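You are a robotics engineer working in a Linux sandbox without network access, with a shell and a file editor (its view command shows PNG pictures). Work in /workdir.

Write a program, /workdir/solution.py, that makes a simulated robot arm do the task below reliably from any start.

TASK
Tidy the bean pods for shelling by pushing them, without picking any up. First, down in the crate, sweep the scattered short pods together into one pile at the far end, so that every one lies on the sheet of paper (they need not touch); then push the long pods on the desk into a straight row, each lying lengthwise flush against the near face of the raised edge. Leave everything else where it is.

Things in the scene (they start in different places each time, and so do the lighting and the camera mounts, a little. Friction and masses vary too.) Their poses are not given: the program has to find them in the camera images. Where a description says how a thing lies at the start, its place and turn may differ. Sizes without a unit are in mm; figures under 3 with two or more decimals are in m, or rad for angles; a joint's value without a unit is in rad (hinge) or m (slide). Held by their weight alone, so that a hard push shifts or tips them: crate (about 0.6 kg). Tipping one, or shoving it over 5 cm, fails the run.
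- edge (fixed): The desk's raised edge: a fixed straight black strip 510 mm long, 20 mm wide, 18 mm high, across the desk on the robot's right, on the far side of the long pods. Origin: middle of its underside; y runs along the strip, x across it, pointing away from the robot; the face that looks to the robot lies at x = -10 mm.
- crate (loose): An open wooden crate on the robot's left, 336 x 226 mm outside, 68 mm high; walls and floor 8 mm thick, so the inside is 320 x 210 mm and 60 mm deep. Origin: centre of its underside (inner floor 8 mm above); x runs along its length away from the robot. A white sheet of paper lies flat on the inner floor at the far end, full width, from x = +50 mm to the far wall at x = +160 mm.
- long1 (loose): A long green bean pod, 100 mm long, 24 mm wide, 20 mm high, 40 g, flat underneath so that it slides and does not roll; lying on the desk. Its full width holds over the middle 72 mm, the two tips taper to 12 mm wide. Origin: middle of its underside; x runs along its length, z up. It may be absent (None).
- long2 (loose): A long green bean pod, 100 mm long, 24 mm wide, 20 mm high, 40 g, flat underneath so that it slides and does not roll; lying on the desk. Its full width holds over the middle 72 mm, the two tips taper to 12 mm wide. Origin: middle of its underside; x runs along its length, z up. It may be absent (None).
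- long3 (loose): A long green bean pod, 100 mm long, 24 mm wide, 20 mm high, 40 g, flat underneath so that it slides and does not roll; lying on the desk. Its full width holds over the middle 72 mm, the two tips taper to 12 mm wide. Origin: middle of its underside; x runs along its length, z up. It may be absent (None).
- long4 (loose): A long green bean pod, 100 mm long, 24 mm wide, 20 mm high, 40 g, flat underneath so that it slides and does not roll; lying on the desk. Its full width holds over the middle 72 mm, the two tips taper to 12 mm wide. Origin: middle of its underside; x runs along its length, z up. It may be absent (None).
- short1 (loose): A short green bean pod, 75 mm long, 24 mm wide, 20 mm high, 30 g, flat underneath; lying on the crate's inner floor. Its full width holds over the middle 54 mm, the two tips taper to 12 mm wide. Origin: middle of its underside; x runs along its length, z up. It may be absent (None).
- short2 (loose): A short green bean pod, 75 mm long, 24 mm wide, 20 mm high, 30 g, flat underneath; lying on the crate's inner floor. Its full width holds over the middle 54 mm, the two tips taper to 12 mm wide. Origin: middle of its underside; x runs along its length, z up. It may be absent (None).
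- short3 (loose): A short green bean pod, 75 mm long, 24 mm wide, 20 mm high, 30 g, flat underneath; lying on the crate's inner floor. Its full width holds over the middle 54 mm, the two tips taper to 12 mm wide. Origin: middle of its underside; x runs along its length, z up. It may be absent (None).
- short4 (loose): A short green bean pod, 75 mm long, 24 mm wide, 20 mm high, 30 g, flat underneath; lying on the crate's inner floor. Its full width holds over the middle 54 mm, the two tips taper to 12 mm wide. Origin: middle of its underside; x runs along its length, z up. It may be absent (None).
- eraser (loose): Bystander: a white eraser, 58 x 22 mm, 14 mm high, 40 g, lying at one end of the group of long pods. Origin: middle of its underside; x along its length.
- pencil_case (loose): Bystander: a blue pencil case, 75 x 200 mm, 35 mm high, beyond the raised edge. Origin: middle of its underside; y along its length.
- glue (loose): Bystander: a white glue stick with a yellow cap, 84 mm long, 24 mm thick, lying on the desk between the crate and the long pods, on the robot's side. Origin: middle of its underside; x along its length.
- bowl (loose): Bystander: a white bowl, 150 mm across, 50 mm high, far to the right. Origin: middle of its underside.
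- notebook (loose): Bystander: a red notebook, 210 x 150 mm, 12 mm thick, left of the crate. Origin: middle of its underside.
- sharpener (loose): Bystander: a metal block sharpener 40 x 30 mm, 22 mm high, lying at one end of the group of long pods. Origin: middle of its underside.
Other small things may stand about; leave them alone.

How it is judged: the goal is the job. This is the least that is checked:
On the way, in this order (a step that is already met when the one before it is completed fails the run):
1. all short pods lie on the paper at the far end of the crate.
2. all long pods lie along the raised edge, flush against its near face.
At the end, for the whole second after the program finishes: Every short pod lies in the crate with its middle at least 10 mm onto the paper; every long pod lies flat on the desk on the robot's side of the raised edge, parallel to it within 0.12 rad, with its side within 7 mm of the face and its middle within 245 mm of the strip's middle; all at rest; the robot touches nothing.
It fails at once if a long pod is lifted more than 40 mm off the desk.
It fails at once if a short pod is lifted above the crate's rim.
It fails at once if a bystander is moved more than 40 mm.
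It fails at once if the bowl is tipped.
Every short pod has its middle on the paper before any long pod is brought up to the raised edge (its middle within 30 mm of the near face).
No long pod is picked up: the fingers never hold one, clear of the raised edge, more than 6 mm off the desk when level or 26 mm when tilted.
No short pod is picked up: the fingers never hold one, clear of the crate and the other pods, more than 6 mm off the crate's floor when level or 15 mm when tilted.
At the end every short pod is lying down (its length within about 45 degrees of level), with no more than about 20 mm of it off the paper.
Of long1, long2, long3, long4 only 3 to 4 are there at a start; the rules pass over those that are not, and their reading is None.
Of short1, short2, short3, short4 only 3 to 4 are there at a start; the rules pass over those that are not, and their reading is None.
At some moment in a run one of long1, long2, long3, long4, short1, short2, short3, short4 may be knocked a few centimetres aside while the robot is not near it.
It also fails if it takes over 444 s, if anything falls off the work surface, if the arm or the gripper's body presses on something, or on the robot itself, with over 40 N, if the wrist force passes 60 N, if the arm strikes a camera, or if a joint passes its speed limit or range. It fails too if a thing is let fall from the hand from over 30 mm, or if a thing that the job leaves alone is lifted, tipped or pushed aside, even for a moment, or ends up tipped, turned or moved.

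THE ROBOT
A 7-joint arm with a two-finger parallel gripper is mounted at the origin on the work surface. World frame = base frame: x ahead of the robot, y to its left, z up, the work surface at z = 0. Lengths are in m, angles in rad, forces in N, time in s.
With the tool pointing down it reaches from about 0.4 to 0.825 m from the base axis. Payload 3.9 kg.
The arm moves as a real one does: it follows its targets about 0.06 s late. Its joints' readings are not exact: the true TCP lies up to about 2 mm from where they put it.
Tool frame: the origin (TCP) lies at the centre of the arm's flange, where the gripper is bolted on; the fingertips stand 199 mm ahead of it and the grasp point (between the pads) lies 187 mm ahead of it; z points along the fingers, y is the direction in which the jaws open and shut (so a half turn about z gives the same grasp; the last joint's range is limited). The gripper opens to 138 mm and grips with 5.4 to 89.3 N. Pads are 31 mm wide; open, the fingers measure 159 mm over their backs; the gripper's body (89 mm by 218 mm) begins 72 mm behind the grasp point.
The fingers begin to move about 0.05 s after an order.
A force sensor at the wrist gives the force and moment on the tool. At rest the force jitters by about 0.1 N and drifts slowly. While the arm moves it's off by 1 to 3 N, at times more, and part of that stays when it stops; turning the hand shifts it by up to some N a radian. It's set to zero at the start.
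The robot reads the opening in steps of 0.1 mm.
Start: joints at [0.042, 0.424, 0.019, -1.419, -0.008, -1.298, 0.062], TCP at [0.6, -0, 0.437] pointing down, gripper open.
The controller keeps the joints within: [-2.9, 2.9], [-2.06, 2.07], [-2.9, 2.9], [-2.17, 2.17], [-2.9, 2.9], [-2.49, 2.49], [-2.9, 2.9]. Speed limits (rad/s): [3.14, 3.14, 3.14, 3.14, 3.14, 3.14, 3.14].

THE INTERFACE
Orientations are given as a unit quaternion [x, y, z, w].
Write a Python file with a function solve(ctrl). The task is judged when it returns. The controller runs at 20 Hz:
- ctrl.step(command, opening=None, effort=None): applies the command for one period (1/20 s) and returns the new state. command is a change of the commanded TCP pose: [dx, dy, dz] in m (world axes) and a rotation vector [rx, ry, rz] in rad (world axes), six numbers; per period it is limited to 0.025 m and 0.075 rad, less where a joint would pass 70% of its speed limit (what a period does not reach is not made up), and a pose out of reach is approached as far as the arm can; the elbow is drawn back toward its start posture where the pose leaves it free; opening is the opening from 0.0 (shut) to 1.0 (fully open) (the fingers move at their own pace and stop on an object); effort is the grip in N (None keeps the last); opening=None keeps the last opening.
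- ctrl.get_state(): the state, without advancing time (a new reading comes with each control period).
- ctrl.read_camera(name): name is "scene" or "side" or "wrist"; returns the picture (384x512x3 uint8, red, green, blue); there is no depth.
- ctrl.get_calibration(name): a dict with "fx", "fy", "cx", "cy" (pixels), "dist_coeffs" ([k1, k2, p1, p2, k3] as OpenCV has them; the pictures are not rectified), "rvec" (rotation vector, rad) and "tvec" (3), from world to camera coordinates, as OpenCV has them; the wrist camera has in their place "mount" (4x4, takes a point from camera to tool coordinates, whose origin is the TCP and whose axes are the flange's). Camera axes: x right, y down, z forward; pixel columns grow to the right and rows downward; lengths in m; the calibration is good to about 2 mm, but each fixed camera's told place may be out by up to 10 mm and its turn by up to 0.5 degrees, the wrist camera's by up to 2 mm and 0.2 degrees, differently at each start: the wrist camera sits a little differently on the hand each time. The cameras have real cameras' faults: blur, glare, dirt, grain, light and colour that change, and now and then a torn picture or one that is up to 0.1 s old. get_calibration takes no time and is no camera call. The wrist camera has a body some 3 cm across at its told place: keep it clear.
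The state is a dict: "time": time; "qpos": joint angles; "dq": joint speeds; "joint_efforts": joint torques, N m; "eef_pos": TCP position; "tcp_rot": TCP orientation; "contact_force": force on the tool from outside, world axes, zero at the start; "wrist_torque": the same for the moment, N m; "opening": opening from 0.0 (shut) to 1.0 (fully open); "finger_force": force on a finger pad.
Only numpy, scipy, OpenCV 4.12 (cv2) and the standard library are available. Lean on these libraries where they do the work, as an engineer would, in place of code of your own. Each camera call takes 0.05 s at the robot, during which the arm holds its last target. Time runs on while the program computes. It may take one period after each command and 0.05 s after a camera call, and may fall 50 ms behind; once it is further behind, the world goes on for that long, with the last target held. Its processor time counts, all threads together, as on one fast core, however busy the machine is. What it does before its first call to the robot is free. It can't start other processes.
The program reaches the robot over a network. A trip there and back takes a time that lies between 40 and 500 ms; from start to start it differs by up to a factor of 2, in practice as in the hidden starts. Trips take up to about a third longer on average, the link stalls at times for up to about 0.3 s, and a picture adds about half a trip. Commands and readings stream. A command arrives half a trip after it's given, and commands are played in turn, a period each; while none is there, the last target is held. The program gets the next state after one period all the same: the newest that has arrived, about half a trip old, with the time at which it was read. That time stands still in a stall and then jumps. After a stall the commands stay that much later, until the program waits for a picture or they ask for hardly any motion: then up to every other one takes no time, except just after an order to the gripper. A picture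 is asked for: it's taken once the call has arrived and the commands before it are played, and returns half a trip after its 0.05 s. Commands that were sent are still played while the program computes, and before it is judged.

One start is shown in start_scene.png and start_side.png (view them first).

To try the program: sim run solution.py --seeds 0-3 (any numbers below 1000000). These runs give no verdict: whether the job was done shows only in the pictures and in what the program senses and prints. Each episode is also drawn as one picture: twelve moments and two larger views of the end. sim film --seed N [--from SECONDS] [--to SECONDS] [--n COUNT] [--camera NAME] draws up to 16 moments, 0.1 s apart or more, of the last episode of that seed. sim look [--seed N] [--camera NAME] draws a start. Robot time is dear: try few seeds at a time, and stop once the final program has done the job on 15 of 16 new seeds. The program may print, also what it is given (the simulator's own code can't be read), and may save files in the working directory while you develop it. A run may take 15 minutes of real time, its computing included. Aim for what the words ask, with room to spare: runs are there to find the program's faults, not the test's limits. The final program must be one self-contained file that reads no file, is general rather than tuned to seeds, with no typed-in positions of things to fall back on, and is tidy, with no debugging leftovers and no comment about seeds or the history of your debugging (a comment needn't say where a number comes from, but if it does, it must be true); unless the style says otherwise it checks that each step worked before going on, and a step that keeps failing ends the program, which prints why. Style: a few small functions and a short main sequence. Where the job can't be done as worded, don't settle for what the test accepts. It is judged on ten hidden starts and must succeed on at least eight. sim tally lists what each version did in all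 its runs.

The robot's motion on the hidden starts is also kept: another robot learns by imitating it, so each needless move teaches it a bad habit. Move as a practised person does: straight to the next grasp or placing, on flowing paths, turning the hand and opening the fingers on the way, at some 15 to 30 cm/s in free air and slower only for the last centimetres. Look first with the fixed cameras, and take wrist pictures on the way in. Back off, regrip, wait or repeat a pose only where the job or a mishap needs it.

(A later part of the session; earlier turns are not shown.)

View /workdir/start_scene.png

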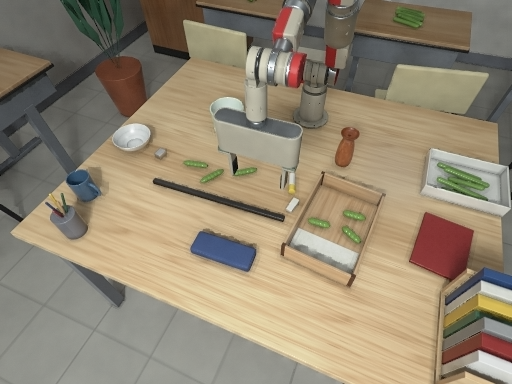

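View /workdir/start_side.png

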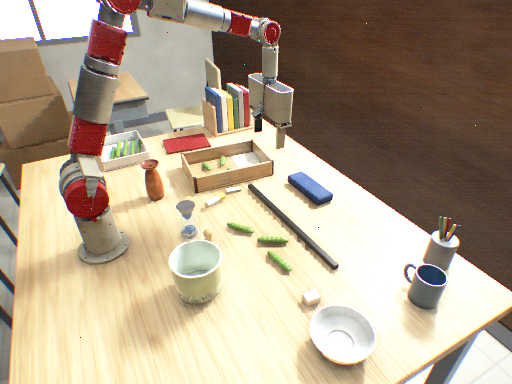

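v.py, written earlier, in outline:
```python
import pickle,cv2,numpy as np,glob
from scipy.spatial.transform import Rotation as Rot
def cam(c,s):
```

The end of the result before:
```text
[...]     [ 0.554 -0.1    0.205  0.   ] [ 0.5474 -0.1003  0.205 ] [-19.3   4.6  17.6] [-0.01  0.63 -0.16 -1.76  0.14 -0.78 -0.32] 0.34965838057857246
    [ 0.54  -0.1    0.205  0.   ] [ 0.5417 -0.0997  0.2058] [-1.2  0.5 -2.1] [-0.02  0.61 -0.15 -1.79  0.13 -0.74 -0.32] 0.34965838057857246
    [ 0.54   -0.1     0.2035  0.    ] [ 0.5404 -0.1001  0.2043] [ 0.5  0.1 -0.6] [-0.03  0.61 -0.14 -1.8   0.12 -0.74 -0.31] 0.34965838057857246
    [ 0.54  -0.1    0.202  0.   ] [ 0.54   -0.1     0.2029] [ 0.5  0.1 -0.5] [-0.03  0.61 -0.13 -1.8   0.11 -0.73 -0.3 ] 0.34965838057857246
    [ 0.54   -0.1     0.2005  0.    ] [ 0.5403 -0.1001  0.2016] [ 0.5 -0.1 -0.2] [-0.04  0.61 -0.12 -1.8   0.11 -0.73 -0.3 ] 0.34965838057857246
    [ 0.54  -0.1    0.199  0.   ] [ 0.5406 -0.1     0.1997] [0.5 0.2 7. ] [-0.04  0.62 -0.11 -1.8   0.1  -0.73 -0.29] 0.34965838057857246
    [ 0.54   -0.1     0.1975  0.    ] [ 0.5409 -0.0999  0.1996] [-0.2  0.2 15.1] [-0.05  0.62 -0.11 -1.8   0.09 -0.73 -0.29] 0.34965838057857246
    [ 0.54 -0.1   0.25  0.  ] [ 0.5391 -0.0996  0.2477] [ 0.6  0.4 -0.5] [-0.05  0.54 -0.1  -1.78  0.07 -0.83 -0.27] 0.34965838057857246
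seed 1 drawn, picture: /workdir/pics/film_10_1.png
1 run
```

```bash
cd /workdir; cat > v3.py <<'E'
import pickle,cv2,numpy as np
from v import *
D=pickle.load(open('d/k.pkl','rb'));c=D['cal']['wrist'];P=D['pics']
K=np.array([[c['fx'],0,c['cx']],[0,c['fy'],c['cy']],[0,0,1]]);T=np.linalg.inv(c['mount']);print(c['mount'])
o=[]
for i in (0,3,4,8):
    im=cv2.resize(P[i][1],None,fx=2,fy=2,interpolation=cv2.INTER_CUBIC);h=P[i][2]['opening']*.069
    for s in(1,-1):
        p=np.array([[x*w,s*(h+t*k),z] for z,w,t in((.199,.0155,.0095),(.125,.0155,.022)) for x in(1,-1) for k in(0,1)])
        uv=cv2.projectPoints(p,cv2.Rodrigues(T[:3,:3])[0],T[:3,3],K,c['dist_coeffs'])[0].reshape(-1,2)*2+.5
        cv2.polylines(im,[cv2.convexHull(uv.astype('i4'))],True,(0,255,255),1)
    o.append(im)
cv2.imwrite('a.png',np.vstack([np.hstack(o[:2]),np.hstack(o[2:])])[...,::-1])
t=top(P[8][1],c,P[8][2],z=.018,res=.001,X=(.62,.52),Y=(-.09,-.11)).astype(float)[:,5:15].mean(1)
for i,r in enumerate(t): 
    if 30<i<70:print(620-i,r.round(),end=';')
E
python3 v3.py; sim film --seed 1 --from 5 --to 13 --n 4 --camera side
```

View /workdir/a.png

```text
[[-1.22422786e-03 -9.61256541e-01 -2.75652614e-01  8.32608803e-02]
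 [ 9.99999223e-01 -1.24124571e-03 -1.12719247e-04  1.16888014e-02]
 [-2.33800511e-04 -2.75652538e-01  9.61257314e-01  2.00009918e-02]
 [ 0.00000000e+00  0.00000000e+00  0.00000000e+00  1.00000000e+00]]
589 [60. 52. 34.];588 [55. 48. 31.];587 [48. 42. 25.];586 [43. 37. 22.];585 [41. 36. 22.];584 [44. 40. 27.];583 [45. 41. 28.];582 [43. 40. 30.];581 [24. 22. 16.];580 [16. 15. 12.];579 [18. 18. 16.];578 [24. 25. 24.];577 [23. 24. 24.];576 [20. 22. 21.];575 [17. 18. 18.];574 [18. 20. 18.];573 [18. 20. 19.];572 [20. 21. 20.];571 [21. 23. 22.];570 [20. 21. 21.];569 [21. 22. 22.];568 [21. 22. 21.];567 [22. 23. 22.];566 [25. 26. 24.];565 [26. 27. 25.];564 [30. 30. 26.];563 [27. 26. 18.];562 [68. 64. 50.];561 [83. 76. 56.];560 [86. 76. 54.];559 [85. 75. 50.];558 [90. 79. 52.];557 [99. 86. 59.];556 [101.  88.  59.];555 [101.  87.  58.];554 [103.  90.  60.];553 [110.  97.  66.];552 [127. 115.  82.];551 [132. 121.  86.];picture: /workdir/pics/part_0_1.png
```

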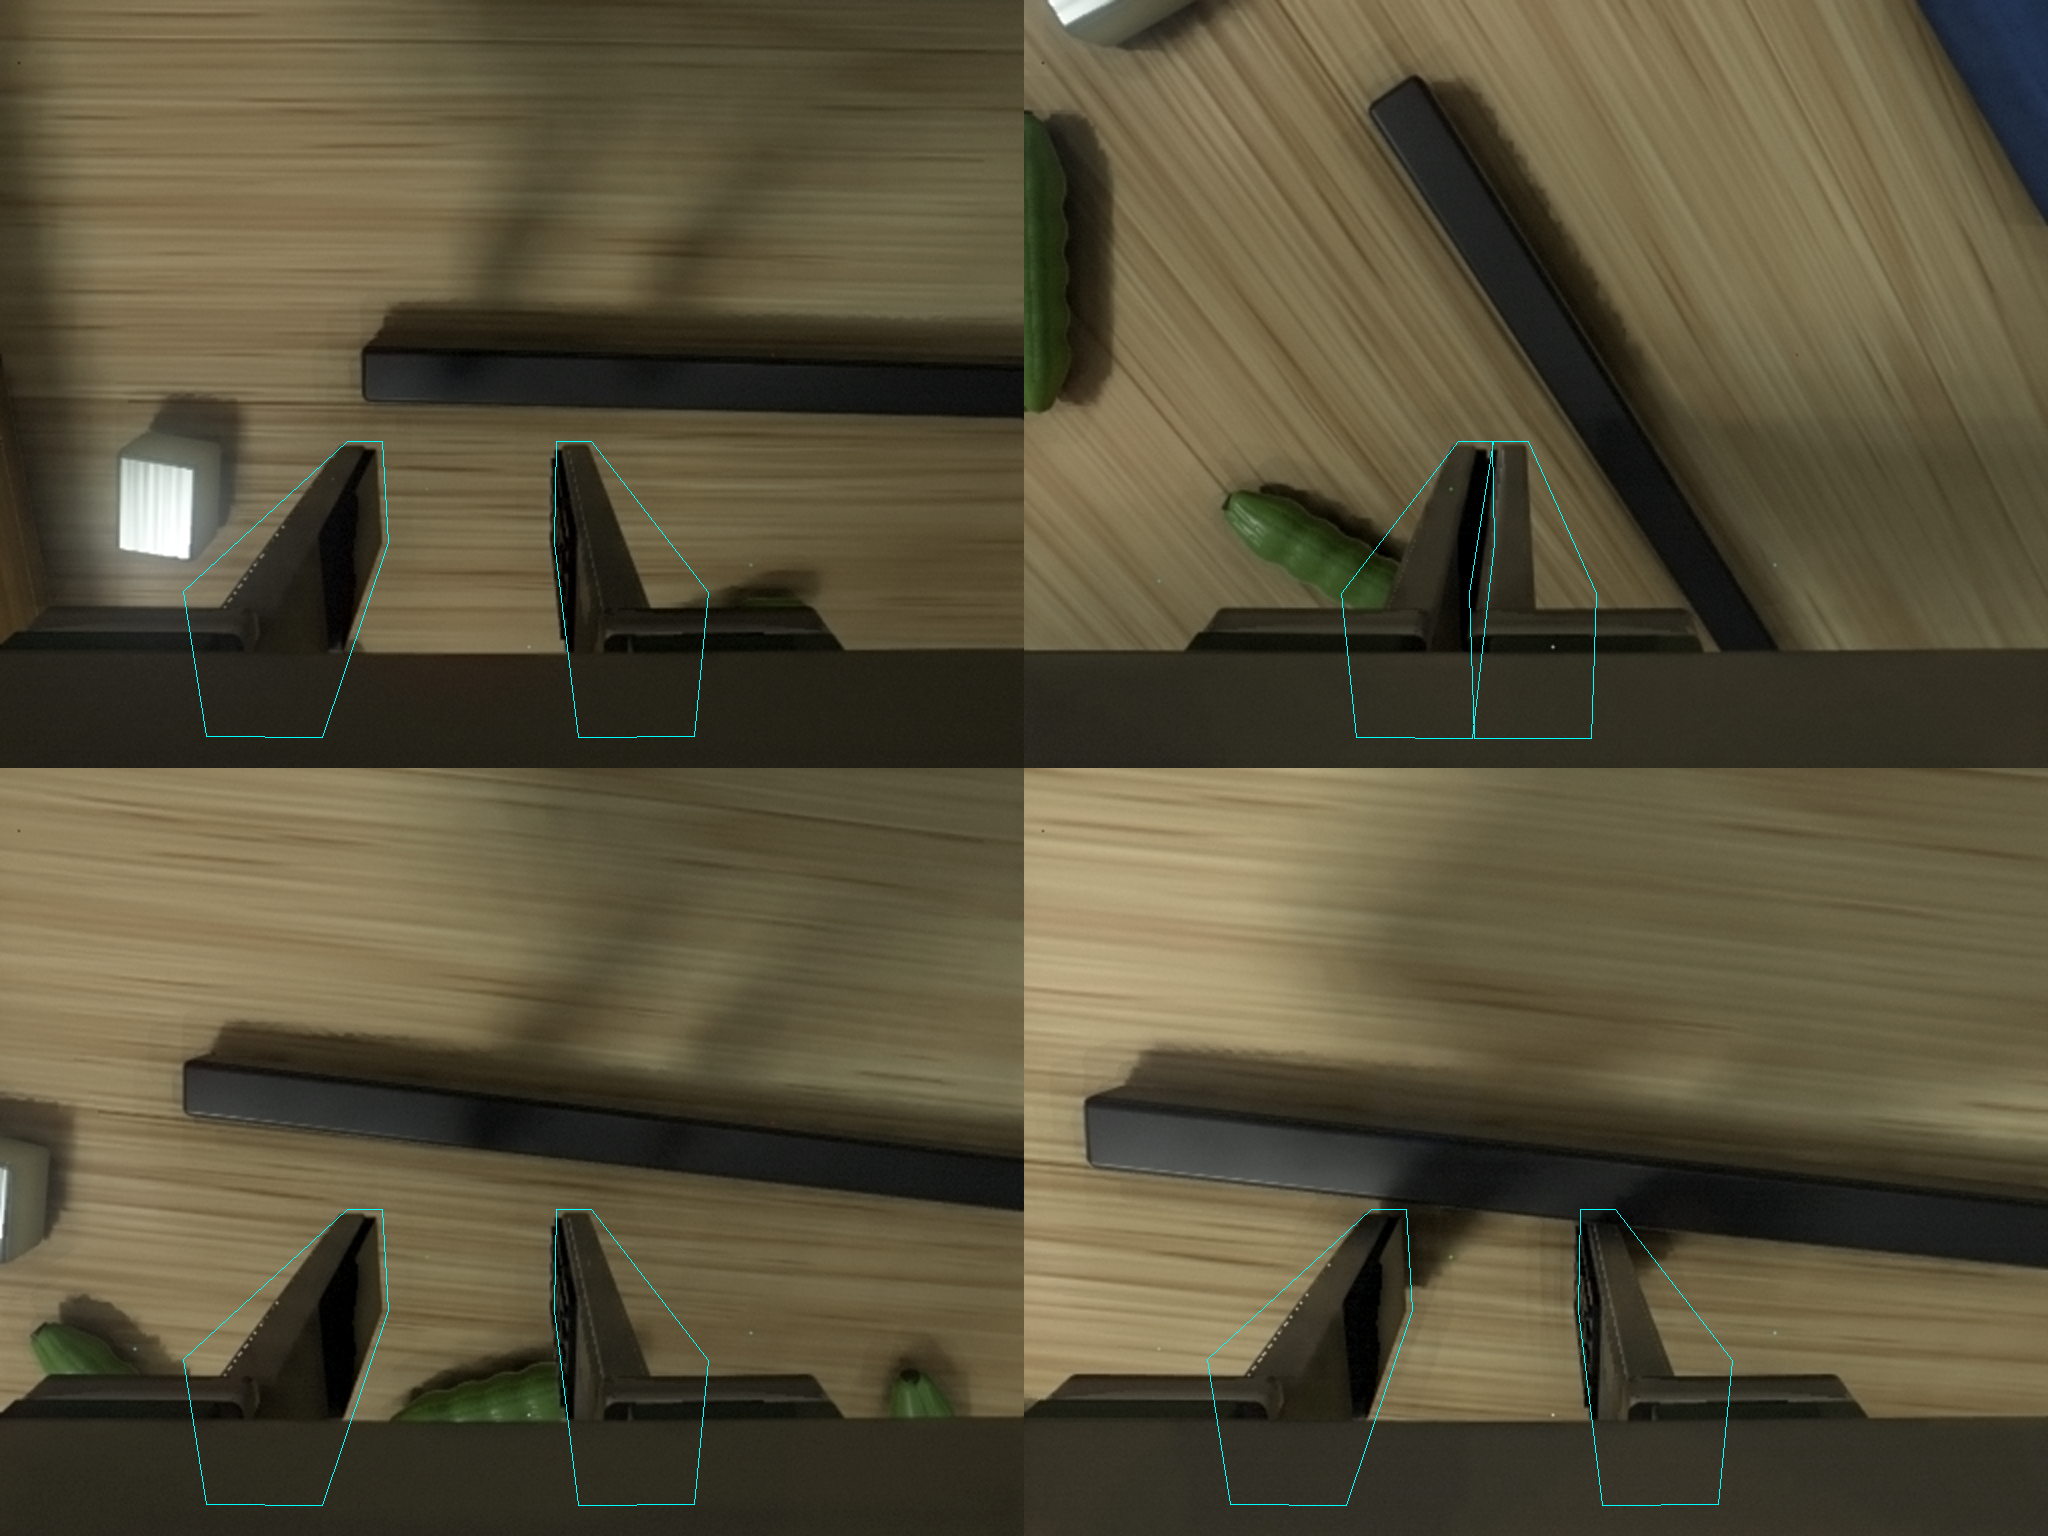

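```bash
cd /workdir; cat > solution.py <<'E'
"""Sweep the short pods onto the paper, then push the long pods into a row at the raised edge.

The pods are pushed with the outside of the fingers, along curves gentle enough that a pod
stays square against them. Poses in the plane are (x, y, angle), in metres and radians.
"""
from collections import namedtuple
from functools import lru_cache
from itertools import permutations, product

import cv2
import numpy as np
from scipy.ndimage import convolve1d
from scipy.optimize import linear_sum_assignment
from scipy.spatial.distance import cdist
from scipy.spatial.transform import Rotation

cv2.setNumThreads(1)

# Sizes of the things and of the hand.
LONG, SHORT, POD_R, POD_MID_Z = 0.100, 0.075, 0.012, 0.010
EDGE_HALF, EDGE_FACE, EDGE_MID_Z = 0.255, -0.010, 0.009
CRATE_INSIDE, CRATE_WALL, PAPER_X = np.array([0.160, 0.105]), 0.008, 0.050
TIP, STROKE, PAD_HALF, FINGER_THICK = 0.199, 0.138, 0.0155, 0.010
BODY_R, BODY_HALF, BODY_Z = 0.045, 0.109, 0.090

# Motion. Heights are those of the fingertips.
SURVEY_Z, SKIM, STANDOFF, SEAT = 0.24, 0.007, 0.006, 0.002
FREE_SPEED, PUSH_SPEED, SLOW_SPEED, TURN_SPEED = 0.27, 0.13, 0.05, 1.2
PERIOD, MAX_FORCE, MIN_REACH = 0.05, 30.0, 0.39

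# Planning costs.
EXTRA_PUSH, FORBIDDEN = 1.5, 100.0

# The overhead map of the desk: rows run along x, columns along y.
CELL, CORNER, SHAPE = 0.002, np.array([0.16, -0.68]), (340, 590)
CELLS = CORNER + CELL * np.moveaxis(np.indices(SHAPE), 0, -1)


class Stuck(Exception):
    """A step failed for good."""


# ---------------------------------------------------------------- plane geometry

def wrap(angle, period=2 * np.pi):
    return (angle + period / 2) % period - period / 2


def outward(frame, local):
    """Points or poses given in a frame, expressed in the frame's parent."""
    frame, local = np.asarray(frame), np.asarray(local)
    c, s, x, y = np.cos(frame[..., 2]), np.sin(frame[..., 2]), local[..., 0], local[..., 1]
    turn = [frame[..., 2] + local[..., 2]] if local.shape[-1] == 3 else []
    return np.stack([frame[..., 0] + c * x - s * y, frame[..., 1] + s * x + c * y] + turn, -1)


def inward(frame, world):
    """Points or poses expressed in a frame."""
    return outward([0, 0, -frame[2]], world - frame[:np.shape(world)[-1]])


def spine(length):
    """Centres of the discs that make up a pod."""
    return np.linspace([POD_R - length / 2, 0], [length / 2 - POD_R, 0], 5)


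def pod_distance(pod, length, points):
    """Signed distance of points from a pod's outline."""
    local = inward(pod, points)
    return np.hypot(np.maximum(abs(local[..., 0]) + POD_R - length / 2, 0), local[..., 1]) - POD_R


def box_distance(frame, half, points):
    """Signed distance of points from a rectangle, measured along its axes."""
    local = abs(inward(frame, points))
    return np.maximum(local[..., 0] - half[0], local[..., 1] - half[1])


def at(grid, points):
    """A map's values at the given points."""
    index = np.rint((points - CORNER) / CELL).astype(int)
    return grid[index[..., 0].clip(0, SHAPE[0] - 1), index[..., 1].clip(0, SHAPE[1] - 1)]


def room_around(mask):
    """Map of the distance to the nearest set cell."""
    return CELL * (cv2.distanceTransform(np.uint8(~mask), cv2.DIST_L2, 5).clip(0, 500) - 0.5)


# ---------------------------------------------------------------- seeing

class View:
    """A picture, as colours relative to the wood, that can be laid over the map at any height."""

    def __init__(self, picture, calibration, state, shift):
        c = calibration
        self.lens = np.array([[c["fx"], 0, c["cx"]], [0, c["fy"], c["cy"]], [0, 0, 1]])
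        self.distortion = np.asarray(c["dist_coeffs"], float)
        free = np.ones(picture.shape[:2], np.uint8)
        if "mount" in c:
            tool = np.eye(4)
            tool[:3, :3] = Rotation.from_quat(state["tcp_rot"]).as_matrix()
            tool[:3, 3] = state["eef_pos"]
            self.camera = np.linalg.inv(tool @ c["mount"])[:3]
            self.hide_hand(free, np.linalg.inv(c["mount"]), state["opening"] * STROKE / 2)
        else:
            turn = Rotation.from_rotvec(c["rvec"]).as_matrix()
            self.camera = np.c_[turn, c["tvec"] - turn[:, :2] @ shift]
        r, g, b = cv2.split(np.log(cv2.GaussianBlur(np.float32(picture), (0, 0), 0.8) + 6))
        self.layers = np.dstack([g - r, b - (r + g) / 2, r, free])
        wood = self.overhead(0.0)
        self.layers[..., :3] -= [np.percentile(layer[wood[3]][::7], share)
                                 for layer, share in zip(wood, (40, 40, 55))]

    def hide_hand(self, free, to_camera, half_opening):
        """Blank out the fingers, their slides and the gripper's body in a wrist picture."""
        for side in (1, -1):
            corners = np.array([[x, side * (half_opening + y), z] for x in (PAD_HALF, -PAD_HALF)
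                                for z, thick in ((TIP, FINGER_THICK), (0.125, 0.014))
                                for y in (-0.001, thick)])
            pixels = cv2.projectPoints(corners, cv2.Rodrigues(to_camera[:3, :3])[0], to_camera[:3, 3],
                                       self.lens, self.distortion)[0]
            cv2.fillConvexPoly(free, cv2.convexHull(np.int32(pixels)), 0)
        free[int(pixels[4:, 0, 1].min() * 0 + pixels[2, 0, 1]):] = 0
        free[:] = cv2.erode(free, np.ones((7, 7)))

    def overhead(self, z):
        """Maps of green, blue, brightness and of what is seen, for things at height z."""
        plane = self.camera @ [[0, CELL, CORNER[0]], [CELL, 0, CORNER[1]], [0, 0, z], [0, 0, 1]]
        maps = cv2.initUndistortRectifyMap(self.lens, self.distortion, np.linalg.inv(plane), np.eye(3),
                                           SHAPE[::-1], cv2.CV_32FC1)
        green, blue, bright, seen = cv2.split(cv2.remap(self.layers, *maps, cv2.INTER_LINEAR))
        return green - 0.45 * np.maximum(blue, 0), blue, bright, seen > 0.99


@lru_cache(None)
def pod_templates(length):
    """Pod-shaped filters, with a rim that counts against, at every 10 degrees."""
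    patch = CELL * (np.moveaxis(np.indices((59, 59)), 0, -1) - 29)
    angles = np.arange(18) * np.pi / 18
    distances = [pod_distance(np.array([0, 0, a]), length, patch) for a in angles]
    return angles, [np.float32((d < -0.001) - 0.6 * ((d > 0.002) & (d < 0.007))) / np.sum(d < -0.001)
                    for d in distances]


def refine_pod(pod, length, green, seen):
    """Centre and axis of the green around a rough pose; hidden parts are filled in from the model."""
    low, high = (np.int32((pod[:2] + d - CORNER) / CELL).clip(0) for d in (-0.065, 0.065))
    window = np.s_[low[0]:high[0], low[1]:high[1]]
    points, green, seen = CELLS[window].reshape(-1, 2), green[window].ravel(), seen[window].ravel()
    for _ in range(8):
        distance = pod_distance(pod, length, points)
        weight = np.where(seen, green * (distance < 0.002), distance < -0.0005) + 1e-9
        spread = np.cov(points.T, aweights=weight)
        pod = np.array([*np.average(points, 0, weight),
                        np.arctan2(2 * spread[0, 1], spread[0, 0] - spread[1, 1]) / 2])
    return pod


def find_pods(view, length, floor, region):
    """Poses of the pods in a region that are for the most part in view."""
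    green, _, _, seen = view.overhead(floor + POD_MID_Z)
    strong = green[seen & region & (green > 0.09)]
    if len(strong) < 100:
        return np.empty((0, 3))
    green = np.float32((green / np.percentile(strong, 85) * 4 - 1.3).clip(0, 1) * (seen & region))
    x, y, w, h = cv2.boundingRect(np.uint8(green > 0.5))
    window = np.s_[max(y - 15, 0):y + h + 15, max(x - 15, 0):x + w + 15]
    evidence = np.float32(np.where(seen, green, 0.3))[window]
    angles, templates = pod_templates(length)
    scores = np.array([cv2.filter2D(evidence, -1, t, borderType=cv2.BORDER_CONSTANT) for t in templates])
    best, cells, pods = scores.max(0), CELLS[window], []
    while best.max() > 0.5:
        i, j = np.unravel_index(best.argmax(), best.shape)
        pod = refine_pod(np.array([*cells[i, j], angles[scores[:, i, j].argmax()]]), length, green, seen)
        discs = outward(pod, spine(length))
        if all(pod_distance(other, length, discs).min() > 0.003 for other in pods):
            pods.append(pod)
            best[pod_distance(pod, length, cells) < 0.005] = 0
        best[max(i - 3, 0):i + 4, max(j - 3, 0):j + 4] = 0
    return np.reshape([p for p in pods if at(seen, outward(p, spine(length))).mean() > 0.5], (-1, 3))


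def find_things(view, z, contrast):
    """Maps of whatever is white, grey, blue, yellow or red rather than wood, and of what is seen."""
    green, blue, bright, seen = view.overhead(z)
    blue = blue - (cv2.medianBlur(np.uint8((blue * 200 + 128).clip(0, 255)), 101) - 128.0).clip(0, 20) / 200
    things = (blue > contrast) | ((blue < -0.22) & (bright > -0.4) & (green < 0.12)) | (green < -0.25)
    return cv2.morphologyEx(np.uint8(things & seen), cv2.MORPH_OPEN, np.ones((3, 3))) > 0, seen


def find_raised(views, z):
    """Map of the places where every view has something at height z."""
    return np.all([room_around(find_things(view, z, 0.11)[0]) < 0.008 for view in views], 0)


def find_crate(view, pods):
    """The crate's pose, from the near rim and the sides of the paper beyond the given pods."""
    _, blue, _, seen = view.overhead(CRATE_WALL)
    near = box_distance(np.append(pods[:, :2].mean(0) + [0.1, 0], 0), (0.2, 0.17), CELLS) < 0
    white = np.uint8(seen & near & (blue > 0.5 * np.percentile(blue[seen & near], 92)))
    white = cv2.morphologyEx(white, cv2.MORPH_OPEN, np.ones((5, 5)))
    outlines = cv2.findContours(white, cv2.RETR_EXTERNAL, cv2.CHAIN_APPROX_NONE)[0]
    if not outlines:
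        raise Stuck("the paper is not to be seen")
    paper = cv2.fillConvexPoly(np.zeros_like(white), cv2.convexHull(max(outlines, key=cv2.contourArea)), 1)
    columns = np.flatnonzero(paper.any(0))[12:-12]
    rim = CELLS[paper.argmax(0)[columns], columns] - [CELL / 2, 0]
    frame = fit_line(rim)
    local = inward(frame, CELLS[paper > 0])
    right, left = np.percentile(local[abs(local[:, 0] - 0.025) < 0.015, 1], [1, 99])
    if abs(left - right - 2 * CRATE_INSIDE[1]) > 0.025:
        raise Stuck("what was taken for the paper has the wrong width")
    return outward(frame, [-PAPER_X, (left + right) / 2, 0])


def fit_line(points):
    """Frame whose y runs along the line through the points and whose x points away from the robot."""
    dx, dy, x, y = cv2.fitLine(np.float32(points * 1000), cv2.DIST_HUBER, 1.0, 0.01, 0.001).ravel()
    return np.array([x / 1000, y / 1000, wrap(np.arctan2(dy, dx) - np.pi / 2, np.pi)], float)


def find_edge(view):
    """Rough pose of the raised edge: the dark bar of its length on the robot's right."""
    _, _, bright, seen = view.overhead(EDGE_MID_Z)
    dark = cv2.morphologyEx(bright, cv2.MORPH_BLACKHAT, np.ones((21, 1))) * seen
    dark = np.uint8((dark > 0.4) & (CELLS[..., 1] < 0.15))
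    lines = cv2.HoughLines(cv2.erode(dark, np.ones((4, 1))), 2, np.pi / 360, 100,
                           min_theta=1.2, max_theta=np.pi - 1.2)
    if lines is None:
        raise Stuck("the raised edge is not to be seen")
    rho, theta = lines[0, 0]
    points = CELLS[dark > 0]
    rows, columns = np.nonzero(dark)
    points = points[abs(columns * np.cos(theta) + rows * np.sin(theta) - rho) < 8]
    frame = fit_line(points)
    along = inward(frame, points)[:, 1]
    middles = np.arange(-0.2, 0.2, CELL)
    covered = np.sum(abs(along - middles[:, None]) < EDGE_HALF, 1)
    return outward(frame, [0, middles[covered > 0.995 * covered.max()].mean(), 0])


def trace_edge(view, frame):
    """Points on the raised edge's centre line in a wrist picture, given its rough pose."""
    green, blue, bright, seen = view.overhead(EDGE_MID_Z)
    near = box_distance(frame, (0.026, EDGE_HALF - 0.02), CELLS) < 0
    if np.sum(near & seen) < 1000:
        return np.empty((0, 2))
    grey = blue - np.maximum(green, 0) * 0.5 - 0.1 * bright
    bar = (grey / np.percentile(grey[near & seen], 80) * 3 - 1).clip(0, 1) * near
    width = bar.sum(0) * CELL
    whole = (abs(width - 0.023) < 0.007) & (np.sum(near & ~seen, 0) < 6)
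    return np.einsum("ij,ijk->jk", bar[:, whole], CELLS[:, whole]) / bar[:, whole].sum(0)[:, None]


# ---------------------------------------------------------------- moving

class Robot:
    """The arm, with its commanded fingertip pose (x, y, z, yaw), and the cameras."""

    def __init__(self, ctrl):
        self.ctrl = ctrl
        self.pose = np.append(ctrl.get_state()["eef_pos"] - [0, 0, TIP], 0.0)
        self.way_out = []
        self.scene_shift = np.zeros(2)

    def look(self, name):
        picture = self.ctrl.read_camera(name)
        shift = self.scene_shift * (name == "scene")
        return View(picture, self.ctrl.get_calibration(name), self.ctrl.get_state(), shift)

    def follow(self, legs, opening=None, opening_leg=0):
        """Flow through legs of (x, y, z, yaw, speed); stop early on meeting a large force."""
        legs = np.array(legs, float)
        poses = np.vstack([self.pose, legs[:, :4]])
        steps = np.diff(poses, axis=0)
        spans = np.maximum(np.linalg.norm(steps[:, :3], axis=1) / legs[:, 4], abs(steps[:, 3]) / TURN_SPEED)
        times = np.append(0, np.cumsum(spans + 1e-6))
        ticks = np.arange(-3, times[-1] / PERIOD + 5) * PERIOD
        track = np.stack([np.interp(ticks, times, column) for column in poses.T], -1)
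        window = np.hanning(9)[1:-1]
        allowed = max(MAX_FORCE, np.linalg.norm(self.ctrl.get_state()["contact_force"]) + 10)
        for tick, pose in zip(ticks[1:], convolve1d(track, window / window.sum(), 0, mode="nearest")[1:]):
            step, self.pose = pose - self.pose, pose
            due = opening is not None and tick >= times[opening_leg]
            state = self.ctrl.step([*step[:3], 0, 0, step[3]], opening / STROKE if due else None)
            if np.linalg.norm(state["contact_force"]) > allowed and not self.way_out:
                return

    def fly(self, hand, z, opening=None):
        """Leave the last push, go to a hand pose at height z and take a wrist picture."""
        self.follow(self.way_out + [[*hand[:2], z, hand[2], FREE_SPEED]], opening, len(self.way_out))
        self.way_out = []
        view = self.look("wrist")
        reached = self.ctrl.get_state()["eef_pos"] - [0, 0, TIP]
        if np.linalg.norm(reached - self.pose[:3]) > 0.004:
            self.pose[:3] = reached
        return view

    def push(self, path, floor, hover_z, ends_in_contact):
        """Come down at the start of a hand path, follow it and take a wrist picture."""
        z = floor + SKIM
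        to_go = np.linalg.norm(path[:, :2] - path[-1, :2], axis=1)
        speeds = np.where((to_go < 0.008) & ends_in_contact, SLOW_SPEED, PUSH_SPEED)
        speeds[1] = SLOW_SPEED
        self.follow([[*path[0, :2], z + 0.022, path[0, 2], FREE_SPEED]]
                    + [[*hand[:2], z, hand[2], speed] for hand, speed in zip(path, speeds)])
        back = path[-3, :2] - path[-1, :2]
        clear = self.pose[:2] + STANDOFF * back / np.linalg.norm(back)
        self.way_out = [[*clear, self.pose[2], self.pose[3], SLOW_SPEED],
                        [*clear, hover_z, self.pose[3], FREE_SPEED]]
        return self.look("wrist")

    def withdraw(self):
        if self.way_out:
            self.follow(self.way_out)
E
cat > t1.py <<'E'
import pickle,glob,time,sys
from solution import *
def draw(view,im,z=.01):
    plane = view.camera @ [[0, CELL, CORNER[0]], [CELL, 0, CORNER[1]], [0, 0, z], [0, 0, 1]]
    maps = cv2.initUndistortRectifyMap(view.lens, view.distortion, np.linalg.inv(plane), np.eye(3),SHAPE[::-1], cv2.CV_32FC1)
    o=cv2.remap(im,*maps,cv2.INTER_LINEAR);o[~view.overhead(z)[3]]//=2;return o
def outl(o,m,c):
    cv2.drawContours(o,cv2.findContours(np.uint8(m),cv2.RETR_LIST,cv2.CHAIN_APPROX_NONE)[0],-1,c,1)
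if __name__=='__main__':
  rows=[]
  for f in sorted(glob.glob('d/p*.pkl')):
    D=pickle.load(open(f,'rb'));V=[View(im,D['cal'][n],s,np.zeros(2)) for n,im,s in D['pics']]
    t=time.time();sp=find_pods(V[0],SHORT,.008,(CELLS[...,1]>.11)&(CELLS[...,0]>.33)&(CELLS[...,1]<.45));t1=time.time()
    cr=find_crate(V[3],sp);t2=time.time();e=find_edge(V[4]);e0=find_edge(V[0]);t3=time.time()
    sw=find_pods(V[3],SHORT,.008,box_distance(cr,CRATE_INSIDE,CELLS)<.005)
    reg=(CELLS[...,1]<.11)&(CELLS[...,0]>.33)&(CELLS[...,0]<.68)
    ls=find_pods(V[4],LONG,0,reg);lw=find_pods(V[5],LONG,0,reg)
    t4=time.time();p0=trace_edge(V[2],e);p1=trace_edge(V[5],e);t5=time.time()
    print(f,len(sp),len(sw),len(ls),len(lw),cr.round(3),e.round(3),e0.round(3),len(p0),len(p1),inward(fit_line(p1),fit_line(p0)).round(4) if len(p0)>5 else '',inward(fit_line(p1),e).round(4),np.round([t1-t,t2-t1,t3-t2,t5-t4],3))
    O=[draw(V[i],D['pics'][i][1]) for i in(4,3,5)]
    t=time.time()
    for o,i in zip(O,(4,3,5)):outl(o,find_things(V[i],.016,.17)[0],(255,0,255))
    outl(O[0],find_raised([V[1],V[4]],.09),(255,0,0));outl(O[0],find_raised([V[1],V[4]],.045),(0,0,255))
    for o,P,L in((O[0],sp,SHORT),(O[0],ls,LONG),(O[1],sw,SHORT),(O[2],lw,LONG)):
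        for p in P:outl(o,pod_distance(p,L,CELLS)<.002,(255,255,255))
    outl(O[1],box_distance(cr,CRATE_INSIDE,CELLS)<0,(0,255,255));outl(O[0],box_distance(e,(.01,.255),CELLS)<0,(0,255,255));outl(O[2],box_distance(fit_line(p1),(.01,.255),CELLS)<0,(0,255,255))
    rows.append(np.hstack([o[::-1,::-1] for o in O]))
  cv2.imwrite('a.png',np.vstack(rows[:4])[...,::-1]);cv2.imwrite('b.png',np.vstack(rows[4:])[...,::-1])
E
python3 t1.py
```

View /workdir/a.png

View /workdir/b.png

```text
d/p184915.pkl 3 2 3 2 [ 0.527  0.291 -0.086] [ 0.571 -0.246 -0.069] [ 0.571 -0.245 -0.069] 139 228 [-0.0049  0.1378  0.0634] [-0.0028  0.0421  0.0648] [0.036 0.012 0.028 0.023]
d/p187094.pkl 4 4 3 3 [ 0.54   0.252 -0.018] [ 0.58  -0.243 -0.017] [ 0.58  -0.243 -0.018] 101 229 [-0.0054  0.0877  0.0243] [0.0123 0.0013 0.0388] [0.033 0.009 0.029 0.017]
d/p200423.pkl 4 4 4 3 [ 0.557  0.317 -0.053] [ 0.66  -0.185 -0.021] [ 0.66  -0.183 -0.017] 174 235 [-0.0048  0.0199  0.0252] [0.0096 0.0004 0.0353] [0.037 0.009 0.025 0.018]
d/p217623.pkl 4 3 4 4 [0.517 0.27  0.043] [ 0.607 -0.198 -0.047] [ 0.607 -0.197 -0.047] 174 235 [-0.0043  0.0294  0.0402] [-0.0081 -0.0314  0.0494] [0.033 0.009 0.027 0.02 ]
d/p223121.pkl 3 3 4 4 [ 0.583  0.289 -0.046] [ 0.647 -0.22   0.034] [ 0.647 -0.22   0.034] 3 146  [ 0.0175 -0.0575 -0.0346] [0.031 0.011 0.022 0.018]
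d/p229859.pkl 3 3 3 3 [ 0.527  0.242 -0.089] [ 0.538 -0.191  0.011] [ 0.538 -0.191  0.011] 159 235 [-0.0049  0.116  -0.0033] [0.0057 0.0212 0.0121] [0.028 0.009 0.03  0.018]
d/p230520.pkl 4 4 4 4 [0.457 0.215 0.123] [ 0.624 -0.23   0.058] [ 0.624 -0.23   0.057] 144 235 [-0.0054  0.0634 -0.0473] [ 0.005   0.     -0.0224] [0.031 0.009 0.025 0.018]
d/p243902.pkl 4 3 3 3 [ 0.481  0.266 -0.113] [ 0.655 -0.211 -0.033] [ 0.655 -0.212 -0.034] 19 49 [-0.005  -0.0498  0.0333] [-0.0002 -0.1269  0.0505] [0.032 0.009 0.026 0.017]
```

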